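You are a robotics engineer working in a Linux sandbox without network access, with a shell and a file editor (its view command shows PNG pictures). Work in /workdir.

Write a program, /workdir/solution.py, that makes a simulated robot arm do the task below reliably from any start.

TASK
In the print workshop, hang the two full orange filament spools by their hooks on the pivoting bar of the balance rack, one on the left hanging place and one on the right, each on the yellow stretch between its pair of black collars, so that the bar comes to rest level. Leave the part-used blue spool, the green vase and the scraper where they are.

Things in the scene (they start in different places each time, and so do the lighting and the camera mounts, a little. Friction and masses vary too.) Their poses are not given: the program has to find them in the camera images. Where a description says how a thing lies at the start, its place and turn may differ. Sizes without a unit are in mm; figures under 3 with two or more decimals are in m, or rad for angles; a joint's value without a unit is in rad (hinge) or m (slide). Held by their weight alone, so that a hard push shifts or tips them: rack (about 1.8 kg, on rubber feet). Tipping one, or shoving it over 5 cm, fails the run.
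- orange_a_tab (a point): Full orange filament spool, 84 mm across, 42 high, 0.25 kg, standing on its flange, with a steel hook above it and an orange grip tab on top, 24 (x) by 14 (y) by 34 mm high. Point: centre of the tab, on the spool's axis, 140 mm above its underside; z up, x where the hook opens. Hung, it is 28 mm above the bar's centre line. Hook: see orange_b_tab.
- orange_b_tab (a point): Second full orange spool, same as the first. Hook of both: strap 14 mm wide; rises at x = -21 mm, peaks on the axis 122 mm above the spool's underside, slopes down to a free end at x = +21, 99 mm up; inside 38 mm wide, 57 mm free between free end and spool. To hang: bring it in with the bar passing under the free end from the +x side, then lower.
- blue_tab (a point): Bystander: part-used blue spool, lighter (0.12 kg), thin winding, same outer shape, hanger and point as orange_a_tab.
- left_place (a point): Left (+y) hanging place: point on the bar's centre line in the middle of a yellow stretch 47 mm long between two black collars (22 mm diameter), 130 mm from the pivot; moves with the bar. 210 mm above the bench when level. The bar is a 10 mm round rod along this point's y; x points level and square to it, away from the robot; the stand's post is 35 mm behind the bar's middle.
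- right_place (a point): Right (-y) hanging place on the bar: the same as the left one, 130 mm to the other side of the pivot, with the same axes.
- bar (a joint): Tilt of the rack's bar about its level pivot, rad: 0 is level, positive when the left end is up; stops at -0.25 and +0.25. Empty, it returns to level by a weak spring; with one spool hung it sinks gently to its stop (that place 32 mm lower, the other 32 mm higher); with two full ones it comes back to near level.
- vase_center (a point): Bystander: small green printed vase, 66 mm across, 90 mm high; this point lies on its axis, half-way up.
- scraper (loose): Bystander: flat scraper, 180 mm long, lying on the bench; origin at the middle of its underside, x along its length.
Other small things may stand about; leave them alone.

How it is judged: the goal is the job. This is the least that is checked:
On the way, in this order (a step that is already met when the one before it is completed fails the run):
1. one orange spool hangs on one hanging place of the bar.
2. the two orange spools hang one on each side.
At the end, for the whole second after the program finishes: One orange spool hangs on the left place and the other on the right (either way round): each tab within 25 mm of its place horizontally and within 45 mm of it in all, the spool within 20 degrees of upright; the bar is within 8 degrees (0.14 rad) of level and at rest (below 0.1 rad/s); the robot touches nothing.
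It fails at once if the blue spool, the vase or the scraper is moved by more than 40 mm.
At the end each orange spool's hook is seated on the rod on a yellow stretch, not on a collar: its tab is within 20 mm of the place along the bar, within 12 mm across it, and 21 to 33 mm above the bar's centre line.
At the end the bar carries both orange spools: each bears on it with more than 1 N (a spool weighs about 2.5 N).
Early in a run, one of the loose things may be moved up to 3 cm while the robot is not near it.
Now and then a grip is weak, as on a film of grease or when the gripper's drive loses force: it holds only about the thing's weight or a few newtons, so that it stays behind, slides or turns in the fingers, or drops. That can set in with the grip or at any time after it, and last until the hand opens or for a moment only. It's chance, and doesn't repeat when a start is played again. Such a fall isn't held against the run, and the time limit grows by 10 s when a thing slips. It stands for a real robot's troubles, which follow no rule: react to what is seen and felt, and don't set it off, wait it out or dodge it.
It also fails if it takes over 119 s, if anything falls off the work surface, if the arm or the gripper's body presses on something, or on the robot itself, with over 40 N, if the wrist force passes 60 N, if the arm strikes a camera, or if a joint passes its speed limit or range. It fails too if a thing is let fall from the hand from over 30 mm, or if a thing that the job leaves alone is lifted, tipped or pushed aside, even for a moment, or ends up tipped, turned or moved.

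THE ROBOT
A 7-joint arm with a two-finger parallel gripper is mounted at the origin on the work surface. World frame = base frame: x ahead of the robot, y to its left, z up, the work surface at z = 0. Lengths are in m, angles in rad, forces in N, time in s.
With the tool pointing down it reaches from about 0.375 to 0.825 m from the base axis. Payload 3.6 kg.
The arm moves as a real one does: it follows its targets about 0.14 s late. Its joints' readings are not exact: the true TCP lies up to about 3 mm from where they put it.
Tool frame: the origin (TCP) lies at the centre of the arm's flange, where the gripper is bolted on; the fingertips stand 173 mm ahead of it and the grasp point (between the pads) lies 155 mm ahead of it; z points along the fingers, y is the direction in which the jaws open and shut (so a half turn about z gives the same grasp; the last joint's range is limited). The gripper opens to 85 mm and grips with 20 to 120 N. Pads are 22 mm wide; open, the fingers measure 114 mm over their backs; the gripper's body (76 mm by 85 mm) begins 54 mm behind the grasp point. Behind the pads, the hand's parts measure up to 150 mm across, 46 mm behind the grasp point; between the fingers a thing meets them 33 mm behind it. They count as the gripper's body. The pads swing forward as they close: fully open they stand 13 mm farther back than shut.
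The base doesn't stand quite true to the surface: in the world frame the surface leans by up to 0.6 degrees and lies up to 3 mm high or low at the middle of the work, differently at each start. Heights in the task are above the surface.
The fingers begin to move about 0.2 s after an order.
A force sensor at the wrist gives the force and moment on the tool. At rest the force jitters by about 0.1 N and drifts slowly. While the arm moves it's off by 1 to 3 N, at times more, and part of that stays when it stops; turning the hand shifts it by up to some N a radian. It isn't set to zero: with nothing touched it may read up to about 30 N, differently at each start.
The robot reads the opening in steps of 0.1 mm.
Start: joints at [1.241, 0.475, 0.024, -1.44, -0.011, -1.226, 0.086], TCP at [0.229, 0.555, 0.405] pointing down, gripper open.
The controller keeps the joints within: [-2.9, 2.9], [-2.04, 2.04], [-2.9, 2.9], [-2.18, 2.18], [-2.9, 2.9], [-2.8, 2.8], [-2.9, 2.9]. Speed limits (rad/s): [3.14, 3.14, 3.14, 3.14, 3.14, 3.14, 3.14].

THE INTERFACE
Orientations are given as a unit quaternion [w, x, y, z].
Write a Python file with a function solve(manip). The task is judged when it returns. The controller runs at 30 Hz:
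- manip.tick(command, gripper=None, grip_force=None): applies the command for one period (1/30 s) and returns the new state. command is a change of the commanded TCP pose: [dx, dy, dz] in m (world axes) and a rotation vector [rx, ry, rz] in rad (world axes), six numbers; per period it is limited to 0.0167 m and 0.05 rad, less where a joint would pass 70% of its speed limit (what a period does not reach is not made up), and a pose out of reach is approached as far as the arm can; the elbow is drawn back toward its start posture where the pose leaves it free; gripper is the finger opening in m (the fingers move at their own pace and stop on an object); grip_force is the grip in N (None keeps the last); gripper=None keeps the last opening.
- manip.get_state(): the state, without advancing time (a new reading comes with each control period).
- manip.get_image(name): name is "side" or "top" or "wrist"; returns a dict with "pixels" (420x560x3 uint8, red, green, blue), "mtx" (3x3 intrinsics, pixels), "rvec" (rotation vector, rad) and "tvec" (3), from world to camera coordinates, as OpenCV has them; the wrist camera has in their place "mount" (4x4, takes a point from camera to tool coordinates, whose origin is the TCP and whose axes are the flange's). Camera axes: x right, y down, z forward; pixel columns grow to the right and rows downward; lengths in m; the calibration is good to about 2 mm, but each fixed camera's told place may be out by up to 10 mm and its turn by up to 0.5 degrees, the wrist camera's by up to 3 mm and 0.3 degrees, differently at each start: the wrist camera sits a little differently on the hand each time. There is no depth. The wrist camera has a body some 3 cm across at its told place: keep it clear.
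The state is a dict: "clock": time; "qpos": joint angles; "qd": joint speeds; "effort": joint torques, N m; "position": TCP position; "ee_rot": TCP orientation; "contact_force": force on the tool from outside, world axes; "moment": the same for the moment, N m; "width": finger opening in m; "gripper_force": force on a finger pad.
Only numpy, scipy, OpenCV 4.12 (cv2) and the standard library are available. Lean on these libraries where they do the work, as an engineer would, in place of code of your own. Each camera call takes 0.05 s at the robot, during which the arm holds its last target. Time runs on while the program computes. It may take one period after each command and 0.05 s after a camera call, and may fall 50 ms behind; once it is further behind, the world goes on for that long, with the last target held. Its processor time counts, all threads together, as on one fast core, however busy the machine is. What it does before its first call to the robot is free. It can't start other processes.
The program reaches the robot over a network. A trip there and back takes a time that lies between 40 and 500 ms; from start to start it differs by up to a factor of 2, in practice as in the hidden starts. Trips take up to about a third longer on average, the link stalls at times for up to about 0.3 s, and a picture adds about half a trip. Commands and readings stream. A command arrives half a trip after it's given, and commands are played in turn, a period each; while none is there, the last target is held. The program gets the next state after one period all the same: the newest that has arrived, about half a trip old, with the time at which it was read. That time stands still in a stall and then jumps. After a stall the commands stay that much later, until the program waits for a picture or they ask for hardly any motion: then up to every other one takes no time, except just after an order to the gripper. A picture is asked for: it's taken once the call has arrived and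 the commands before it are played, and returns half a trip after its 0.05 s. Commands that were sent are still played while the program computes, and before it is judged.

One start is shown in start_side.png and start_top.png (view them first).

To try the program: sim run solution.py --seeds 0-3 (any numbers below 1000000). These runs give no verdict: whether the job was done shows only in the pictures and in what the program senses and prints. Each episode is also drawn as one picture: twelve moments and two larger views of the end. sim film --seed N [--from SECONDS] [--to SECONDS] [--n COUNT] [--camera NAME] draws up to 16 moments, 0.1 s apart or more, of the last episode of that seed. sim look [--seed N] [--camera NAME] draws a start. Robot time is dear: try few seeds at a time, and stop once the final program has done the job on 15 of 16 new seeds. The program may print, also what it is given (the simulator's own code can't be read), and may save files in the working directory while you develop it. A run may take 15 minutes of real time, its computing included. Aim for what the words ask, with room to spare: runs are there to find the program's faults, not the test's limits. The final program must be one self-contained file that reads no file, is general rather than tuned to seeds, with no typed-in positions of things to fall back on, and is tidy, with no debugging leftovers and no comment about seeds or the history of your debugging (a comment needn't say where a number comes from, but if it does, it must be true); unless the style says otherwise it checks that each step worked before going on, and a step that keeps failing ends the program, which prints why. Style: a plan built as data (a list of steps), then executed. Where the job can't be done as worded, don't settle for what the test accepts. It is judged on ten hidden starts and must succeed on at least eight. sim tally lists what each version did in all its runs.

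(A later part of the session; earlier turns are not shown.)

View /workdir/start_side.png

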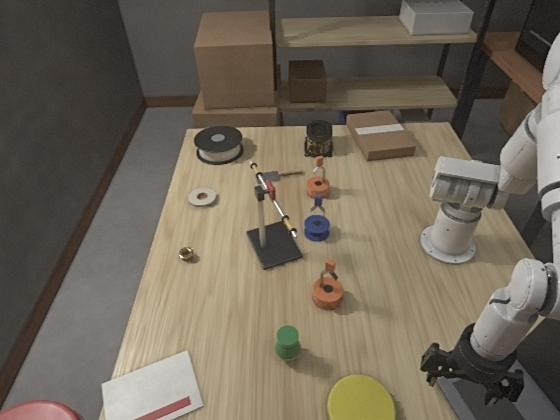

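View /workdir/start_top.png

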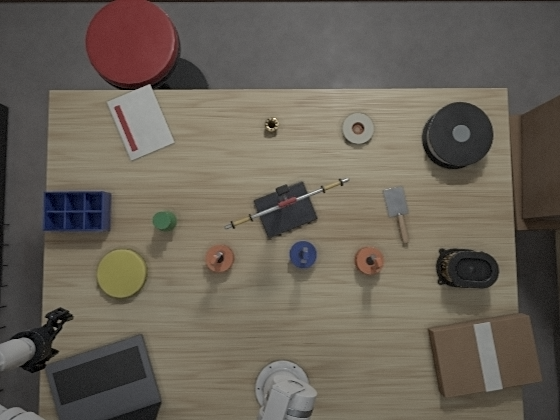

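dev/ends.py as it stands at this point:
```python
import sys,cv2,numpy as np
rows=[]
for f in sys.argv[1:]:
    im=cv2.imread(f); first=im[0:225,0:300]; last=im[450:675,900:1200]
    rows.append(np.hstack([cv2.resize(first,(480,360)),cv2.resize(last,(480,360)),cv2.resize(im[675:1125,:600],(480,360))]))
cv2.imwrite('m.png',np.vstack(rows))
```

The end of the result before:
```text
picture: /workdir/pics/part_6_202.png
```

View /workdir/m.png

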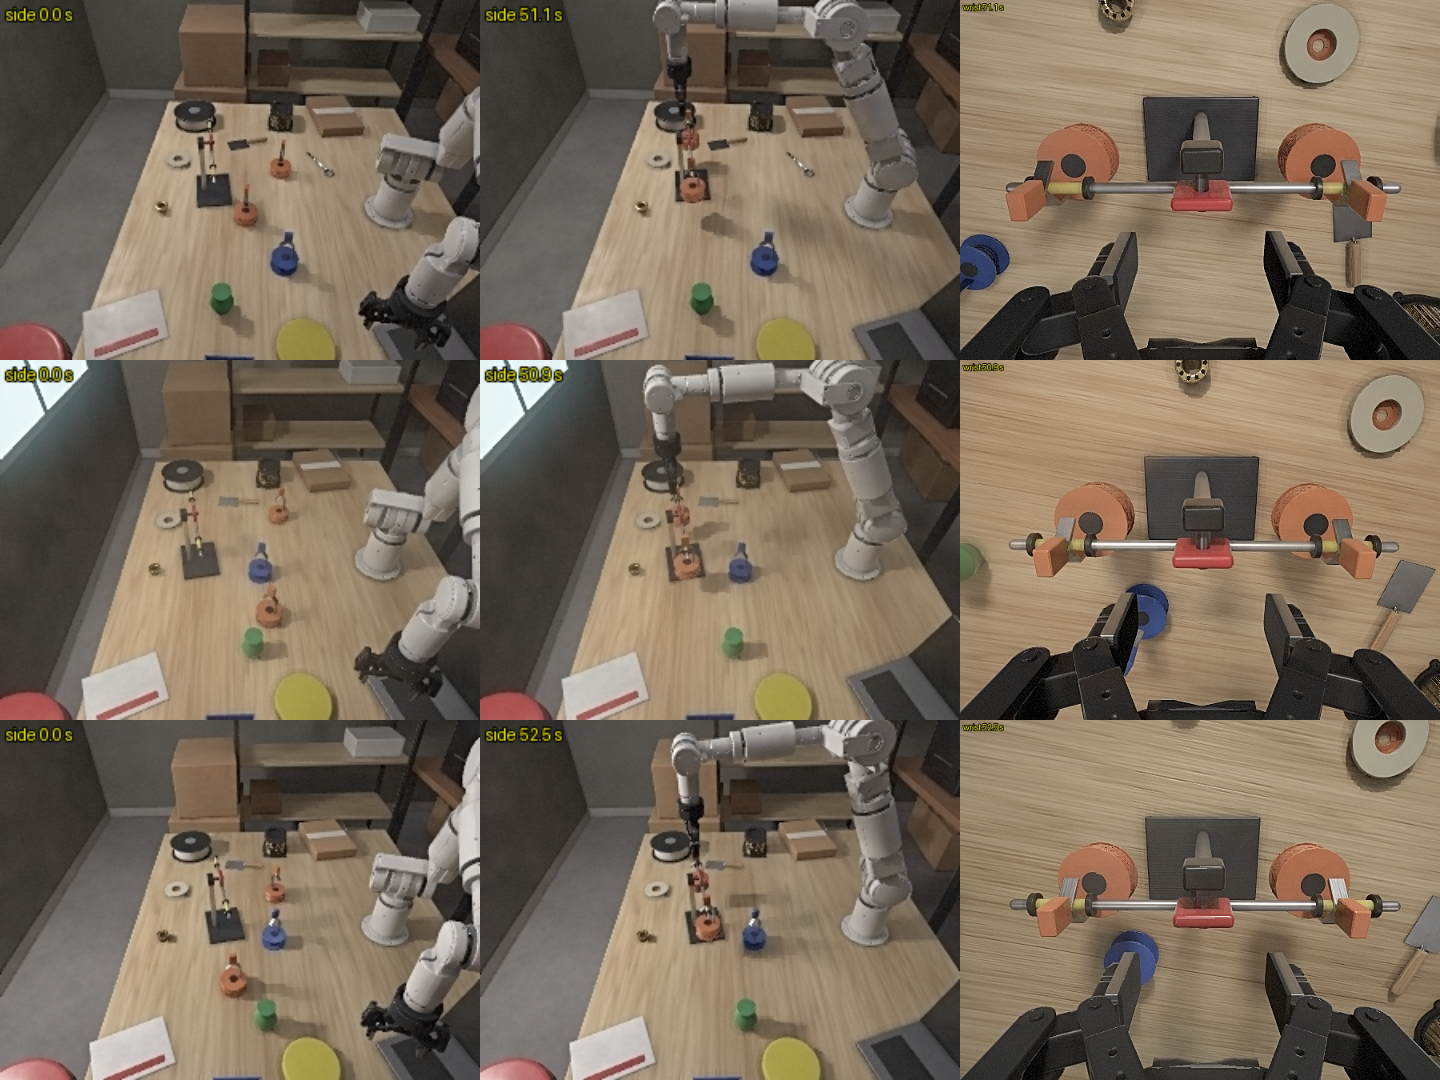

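```bash
cd /workdir && sim film --seed 202 --from 31.5 --to 43 --n 16 --camera wrist
```

View /workdir/pics/part_7_202.png

```text
picture: /workdir/pics/part_7_202.png
```

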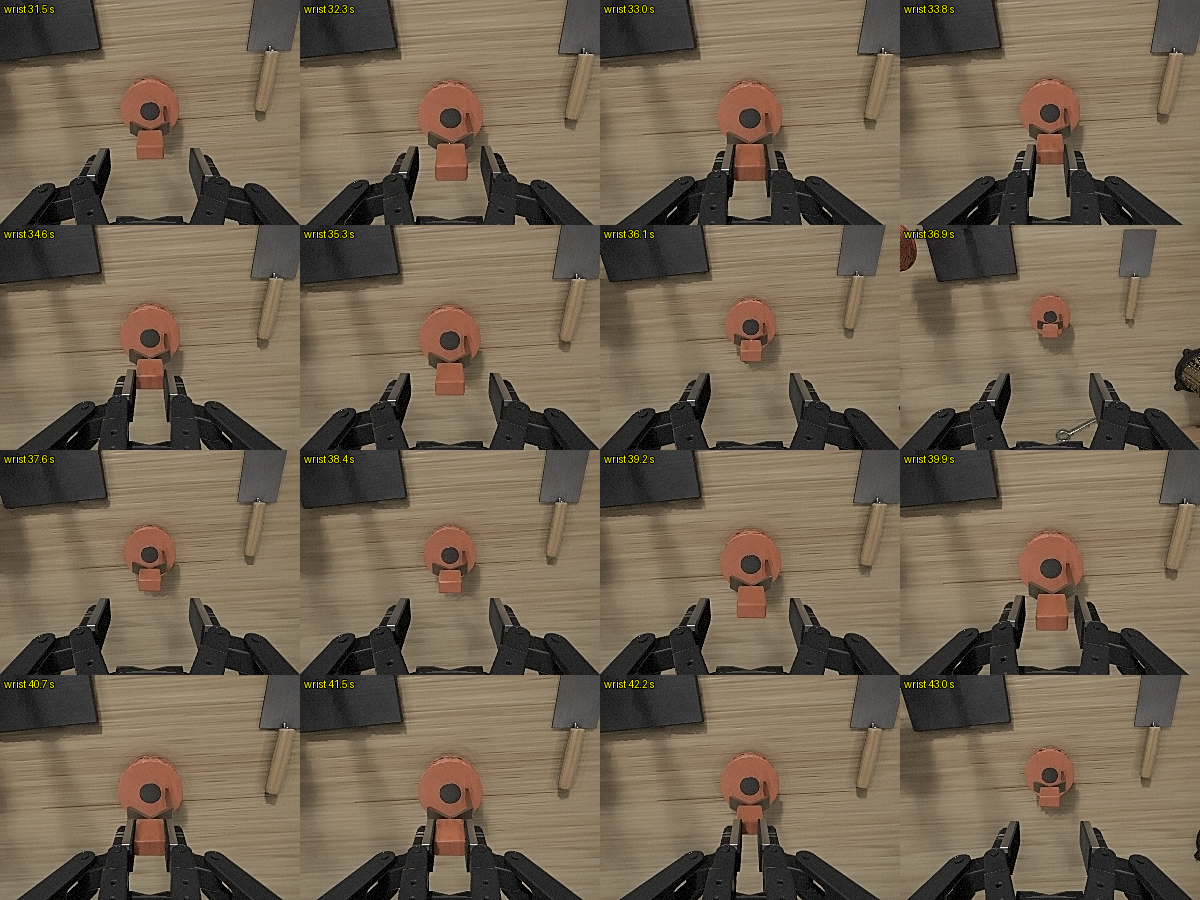

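```bash
cd /workdir && sim run solution.py --seeds 204-207 && python3 dev/ends.py $(ls -t pics/film_*_20[4-7].png | sort)
```

View /workdir/m.png

```text
seed 204: ran (64.26 s, 2.0 s of it while the program computed)
  peaks (forces smoothed over 0.04 s; joint_speed as a share of its limit): {'wrist_N': 5.91, 'joint_speed': 0.7}
  printed:
    6.4 s, plan_hang: no free way to grip and hang the spool where it stands
    Both spools hang (left -1 mm, right +1 mm along the bar), 0.5 degrees off level.
seed 205: ran (54.27 s, 1.91 s of it while the program computed)
  peaks (forces smoothed over 0.04 s; joint_speed as a share of its limit): {'wrist_N': 15.4, 'joint_speed': 0.42}
  printed:
    Both spools hang (left -3 mm, right +4 mm along the bar), 0.8 degrees off level.
seed 206: ran (57.43 s, 1.96 s of it while the program computed)
  peaks (forces smoothed over 0.04 s; joint_speed as a share of its limit): {'wrist_N': 8.6, 'joint_speed': 0.35}
  printed:
    Both spools hang (left +1 mm, right +3 mm along the bar), -1.9 degrees off level.
seed 207: ran (70.45 s, 2.12 s of it while the program computed)
  peaks (forces smoothed over 0.04 s; joint_speed as a share of its limit): {'wrist_N': 3.52, 'joint_speed': 0.42}
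  printed:
    6.7 s, plan_hang: no free way to grip and hang the spool where it stands
    50.1 s, grip: it feels weak, gripping again
    Both spools hang (left +16 mm, right -6 mm along the bar), 0.3 degrees off level.
seed 204 drawn, picture: /workdir/pics/film_46_204.png
seed 205 drawn, picture: /workdir/pics/film_46_205.png
seed 206 drawn, picture: /workdir/pics/film_46_206.png
seed 207 drawn, picture: /workdir/pics/film_46_207.png
4 run
```

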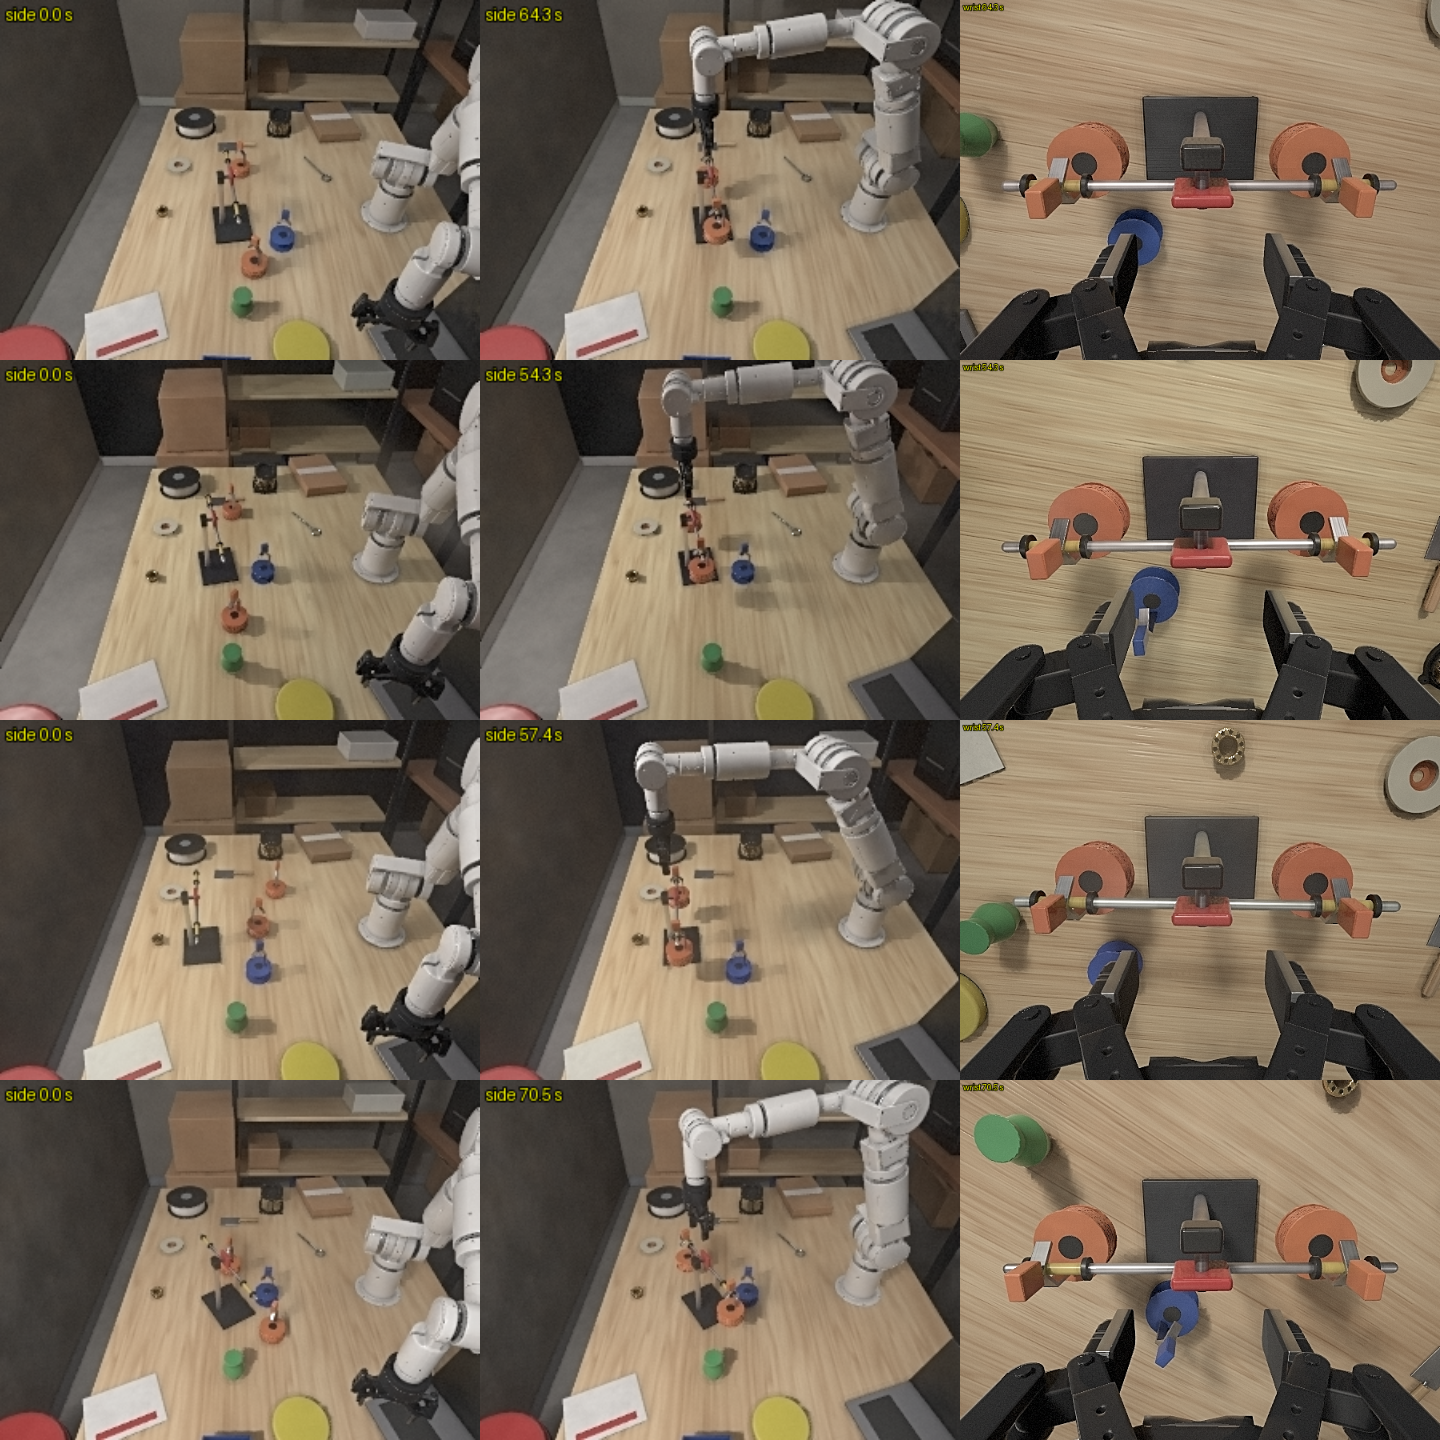

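```bash
cd /workdir && sim run solution.py --seeds 208-211 && python3 dev/ends.py $(ls pics/film_*_2{08,09,10,11}.png)
```

View /workdir/m.png

View /workdir/pics/film_46_207.png

```text
seed 208: ran (61.76 s, 3.13 s of it while the program computed)
  peaks (forces smoothed over 0.04 s; joint_speed as a share of its limit): {'wrist_N': 6.74, 'joint_speed': 0.44}
  printed:
    Both spools hang (left +16 mm, right -6 mm along the bar), -1.5 degrees off level.
seed 209: ran (54.03 s, 1.53 s of it while the program computed)
  peaks (forces smoothed over 0.04 s; joint_speed as a share of its limit): {'wrist_N': 6.11, 'joint_speed': 0.4}
  printed:
    Both spools hang (left +5 mm, right -5 mm along the bar), -0.7 degrees off level.
seed 210: ran (58.49 s, 1.81 s of it while the program computed)
  peaks (forces smoothed over 0.04 s; joint_speed as a share of its limit): {'wrist_N': 8.54, 'joint_speed': 0.39}
  printed:
    Both spools hang (left -0 mm, right +3 mm along the bar), -0.9 degrees off level.
seed 211: ran (55.32 s, 1.85 s of it while the program computed)
  peaks (forces smoothed over 0.04 s; joint_speed as a share of its limit): {'wrist_N': 7.78, 'joint_speed': 0.43}
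  printed:
    Both spools hang (left -5 mm, right +4 mm along the bar), 1.2 degrees off level.
seed 208 drawn, picture: /workdir/pics/film_50_208.png
seed 209 drawn, picture: /workdir/pics/film_50_209.png
seed 210 drawn, picture: /workdir/pics/film_50_210.png
seed 211 drawn, picture: /workdir/pics/film_50_211.png
4 run
```

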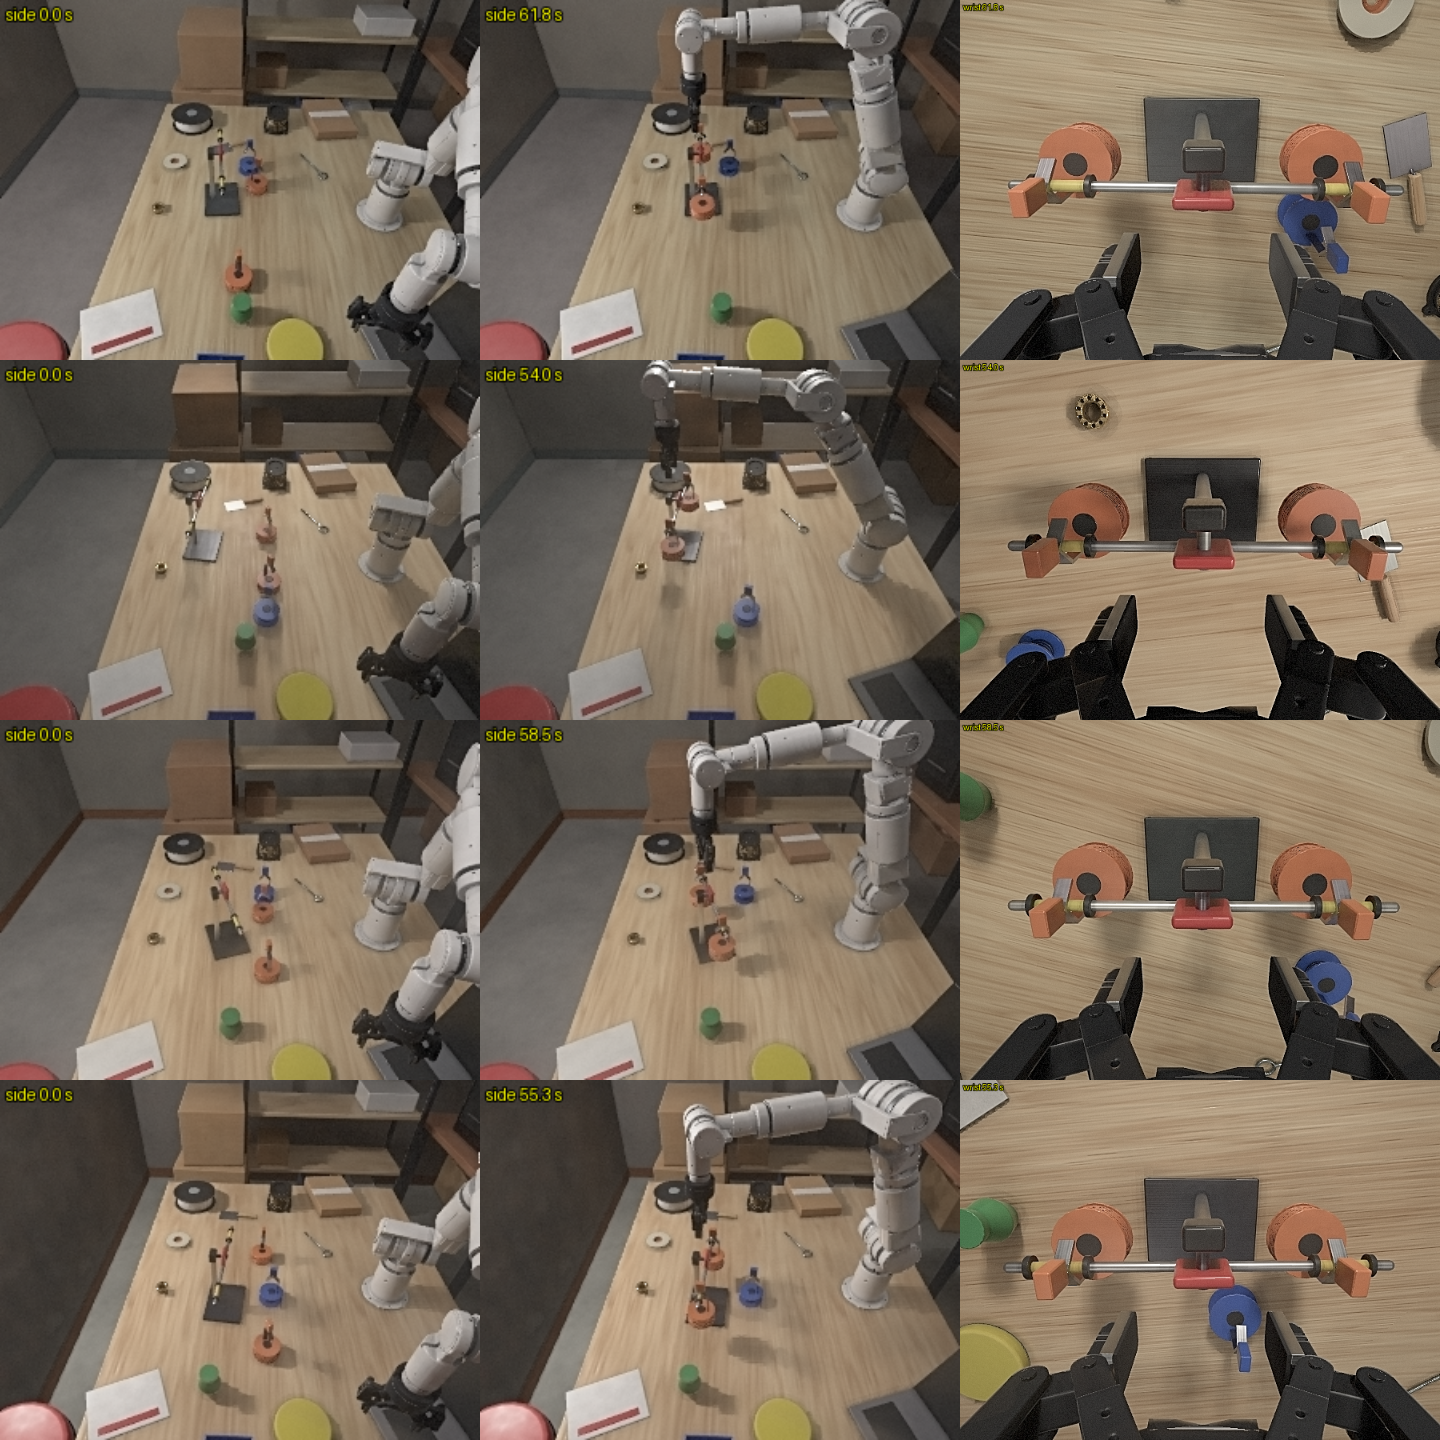

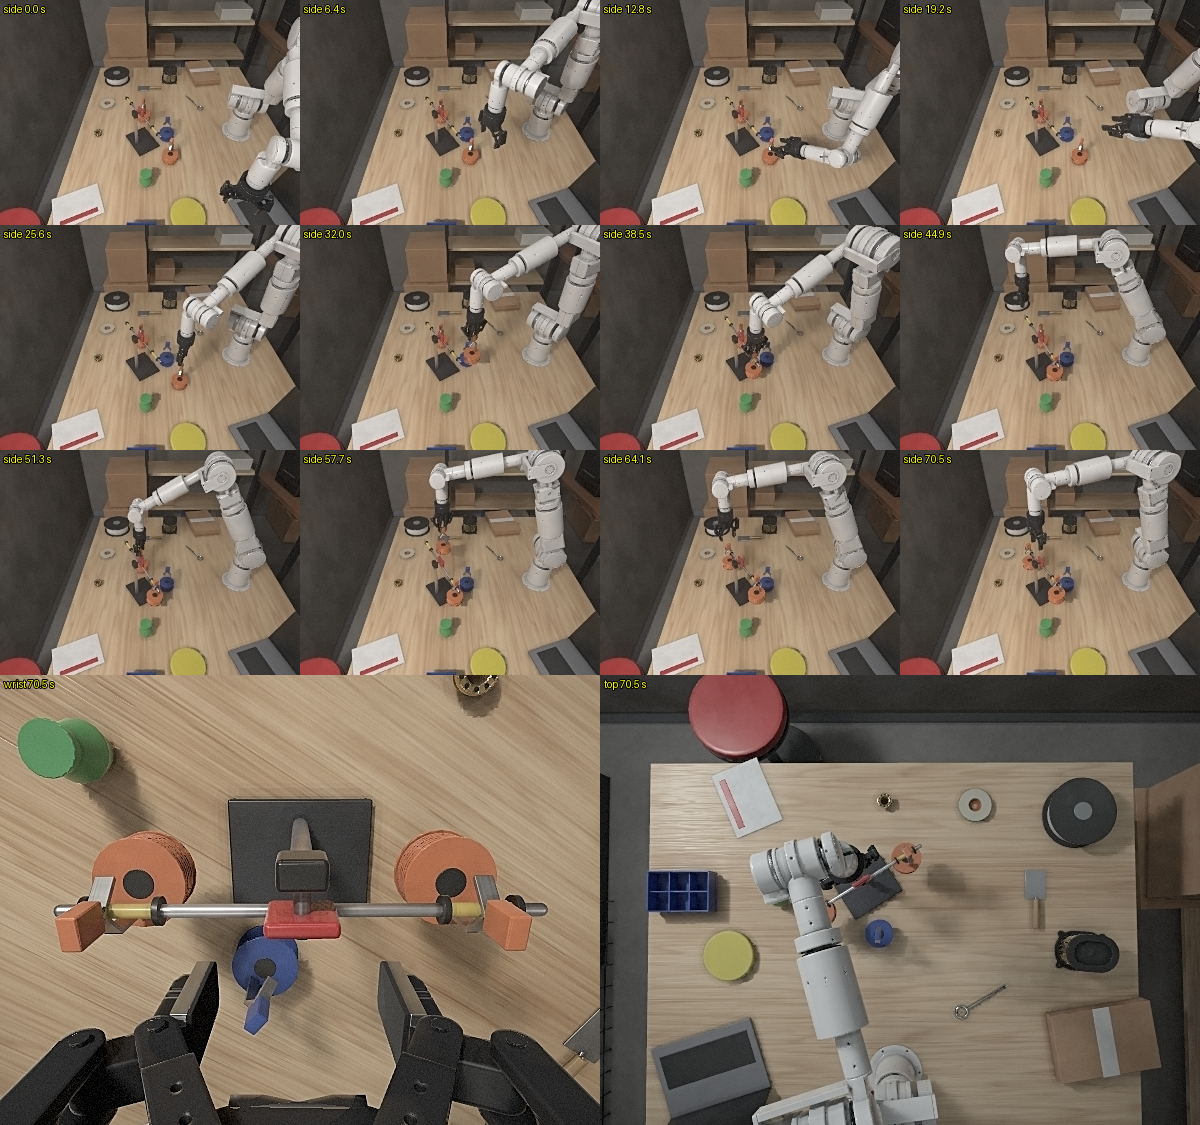

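```bash
cd /workdir && sim run solution.py --seeds 212-215 && python3 dev/ends.py $(ls pics/film_*_21[2-5].png); md5sum solution.py; sim tally
```

View /workdir/m.png

```text
seed 212: ran (55.85 s, 2.03 s of it while the program computed)
  peaks (forces smoothed over 0.04 s; joint_speed as a share of its limit): {'wrist_N': 17.65, 'joint_speed': 0.38}
  printed:
    Both spools hang (left +16 mm, right -4 mm along the bar), -1.2 degrees off level.
seed 213: ran (52.68 s, 1.52 s of it while the program computed)
  peaks (forces smoothed over 0.04 s; joint_speed as a share of its limit): {'wrist_N': 7.55, 'joint_speed': 0.4}
  printed:
    Both spools hang (left -6 mm, right +5 mm along the bar), 2.2 degrees off level.
seed 214: ran (66.03 s, 2.29 s of it while the program computed)
  peaks (forces smoothed over 0.04 s; joint_speed as a share of its limit): {'wrist_N': 4.92, 'joint_speed': 0.37}
  printed:
    14.1 s, lift: the spool slipped 13 mm as it was lifted
    Both spools hang (left -0 mm, right +2 mm along the bar), -0.2 degrees off level.
seed 215: ran (54.1 s, 1.61 s of it while the program computed)
  peaks (forces smoothed over 0.04 s; joint_speed as a share of its limit): {'wrist_N': 3.92, 'joint_speed': 0.44}
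  printed:
    Both spools hang (left -1 mm, right +4 mm along the bar), 0.7 degrees off level.
seed 212 drawn, picture: /workdir/pics/film_54_212.png
seed 213 drawn, picture: /workdir/pics/film_54_213.png
seed 214 drawn, picture: /workdir/pics/film_54_214.png
seed 215 drawn, picture: /workdir/pics/film_54_215.png
4 run
421642f0a9f64298cb84bb3f2915ed0d  solution.py
versions 1-7: 15 runs
version 8, dev/run.py: 4 runs, on seeds 13,15,18,27; peak wrist force 10 N, highest fall 0 mm, largest shift of a thing to be left alone 0 mm
version 9, dev/run0.py: 1 runs, on seeds 8; peak wrist force 5 N, highest fall 0 mm, largest shift of a thing to be left alone 0 mm
version 10, dev/run1.py: 1 runs, on seeds 9; peak wrist force 13 N, highest fall 24 mm, largest shift of a thing to be left alone 0 mm
version 11, dev/run2.py: 1 runs, on seeds 10; peak wrist force 5 N, highest fall 124 mm, largest shift of a thing to be left alone 0 mm
version 12, dev/run.py: 1 runs, on seeds 8; peak wrist force 15 N, highest fall 0 mm, largest shift of a thing to be left alone 0 mm
version 13, dev/run2.py: 1 runs, on seeds 10; peak wrist force 6 N, highest fall 123 mm, largest shift of a thing to be left alone 0 mm
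version 14, dev/run1.py: 1 runs, on seeds 11; peak wrist force 4 N, highest fall 0 mm, largest shift of a thing to be left alone 0 mm
version 15, dev/run0.py: 1 runs, on seeds 14; peak wrist force 8 N, highest fall 111 mm, largest shift of a thing to be left alone 21 mm
version 16, solution.py: 8 runs, on seeds 100-107; peak wrist force 13 N, highest fall 0 mm, largest shift of a thing to be left alone 0 mm
version 17, dev/run.py: 2 runs, on seeds 102-103; peak wrist force 3 N, highest fall 0 mm, largest shift of a thing to be left alone 0 mm
version 18, dev/run.py: 2 runs, on seeds 105-106; peak wrist force 11 N, highest fall 0 mm, largest shift of a thing to be left alone 0 mm
version 19, solution.py as it stands: 16 runs, on seeds 200-215; peak wrist force 18 N, highest fall 0 mm, largest shift of a thing to be left alone 0 mm
```

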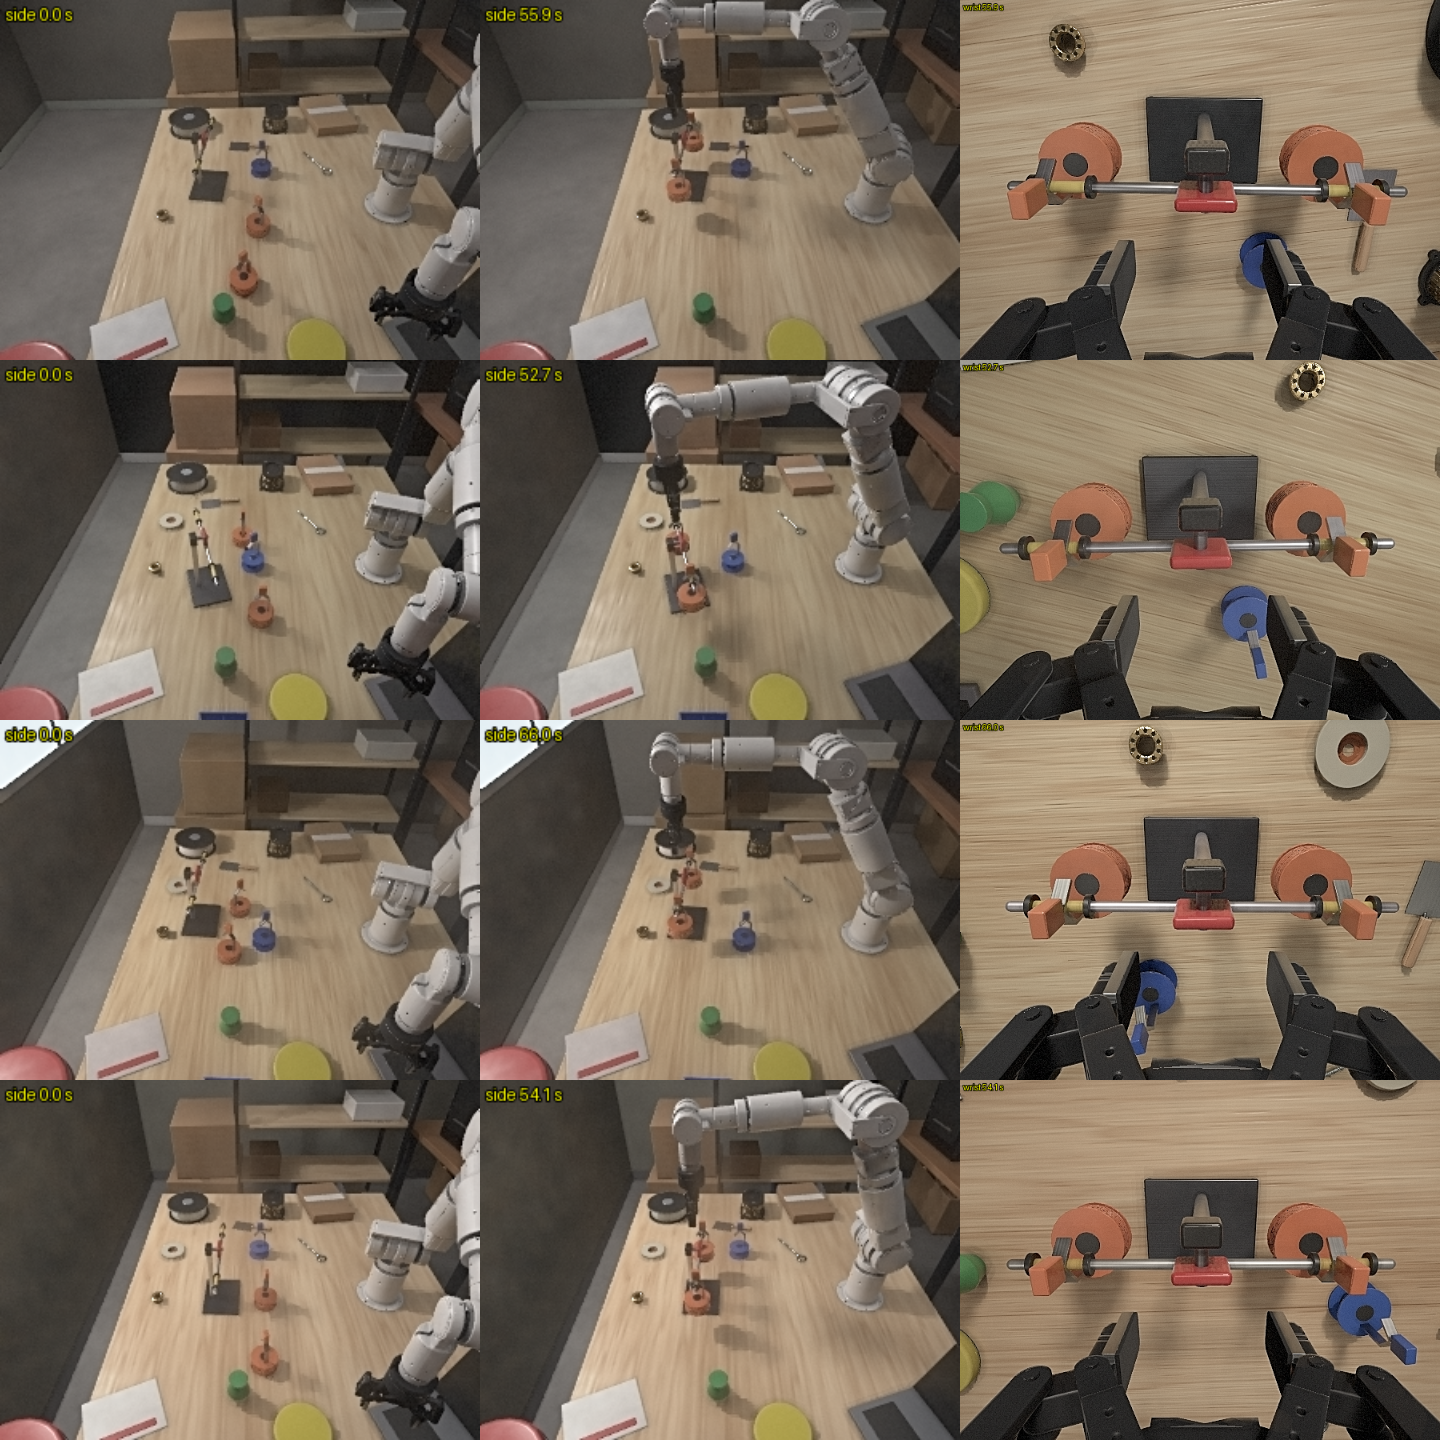

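```bash
cd /workdir && ls pics | grep _14; sim film --seed 14 --from 15 --to 30 --n 12 --camera side; grep -n -i "seed\|debug\|open(\"" solution.py
```

```text
film_14_5.png
film_14_6.png
film_14_7.png
film_26_14.png
look_14.png
picture: /workdir/pics/part_8_14.png
```

View /workdir/pics/film_26_14.png

View /workdir/pics/part_8_14.png

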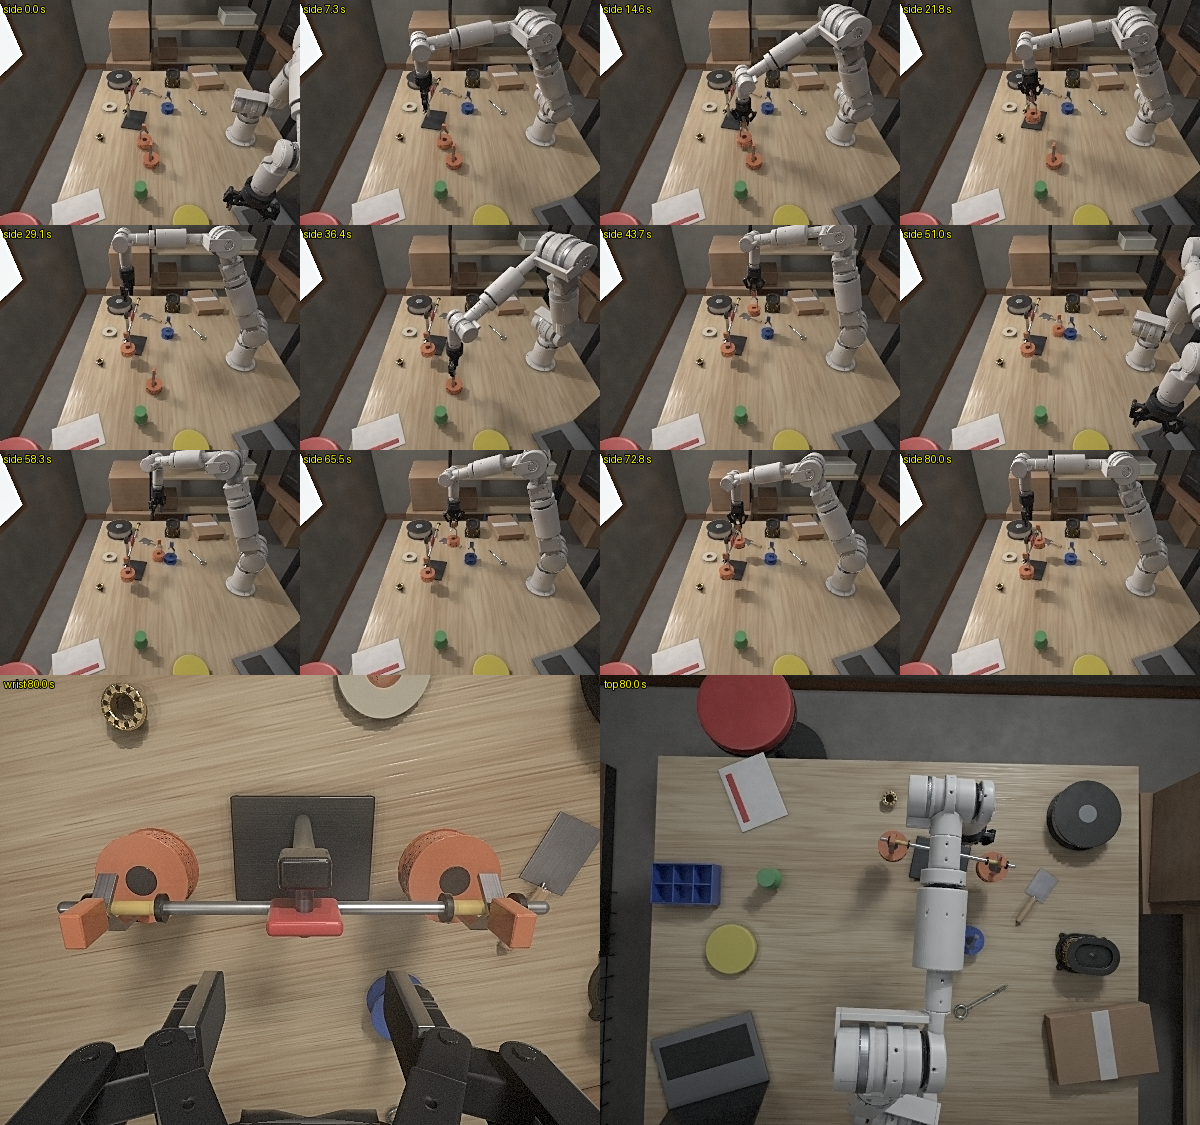

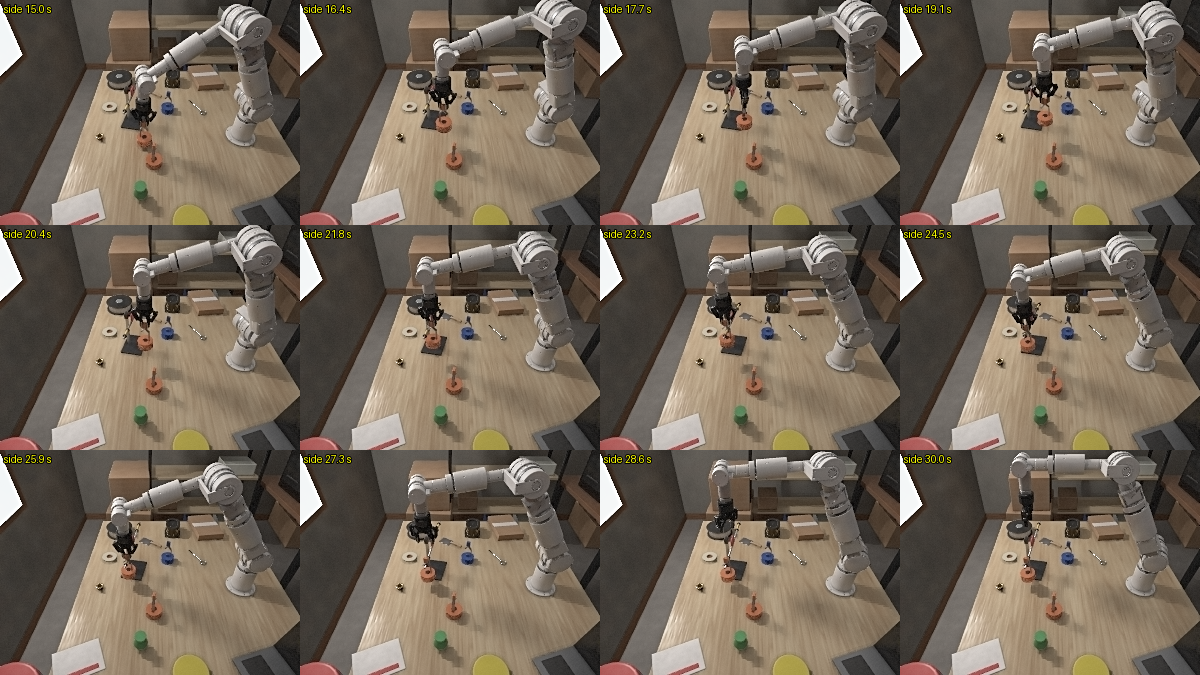

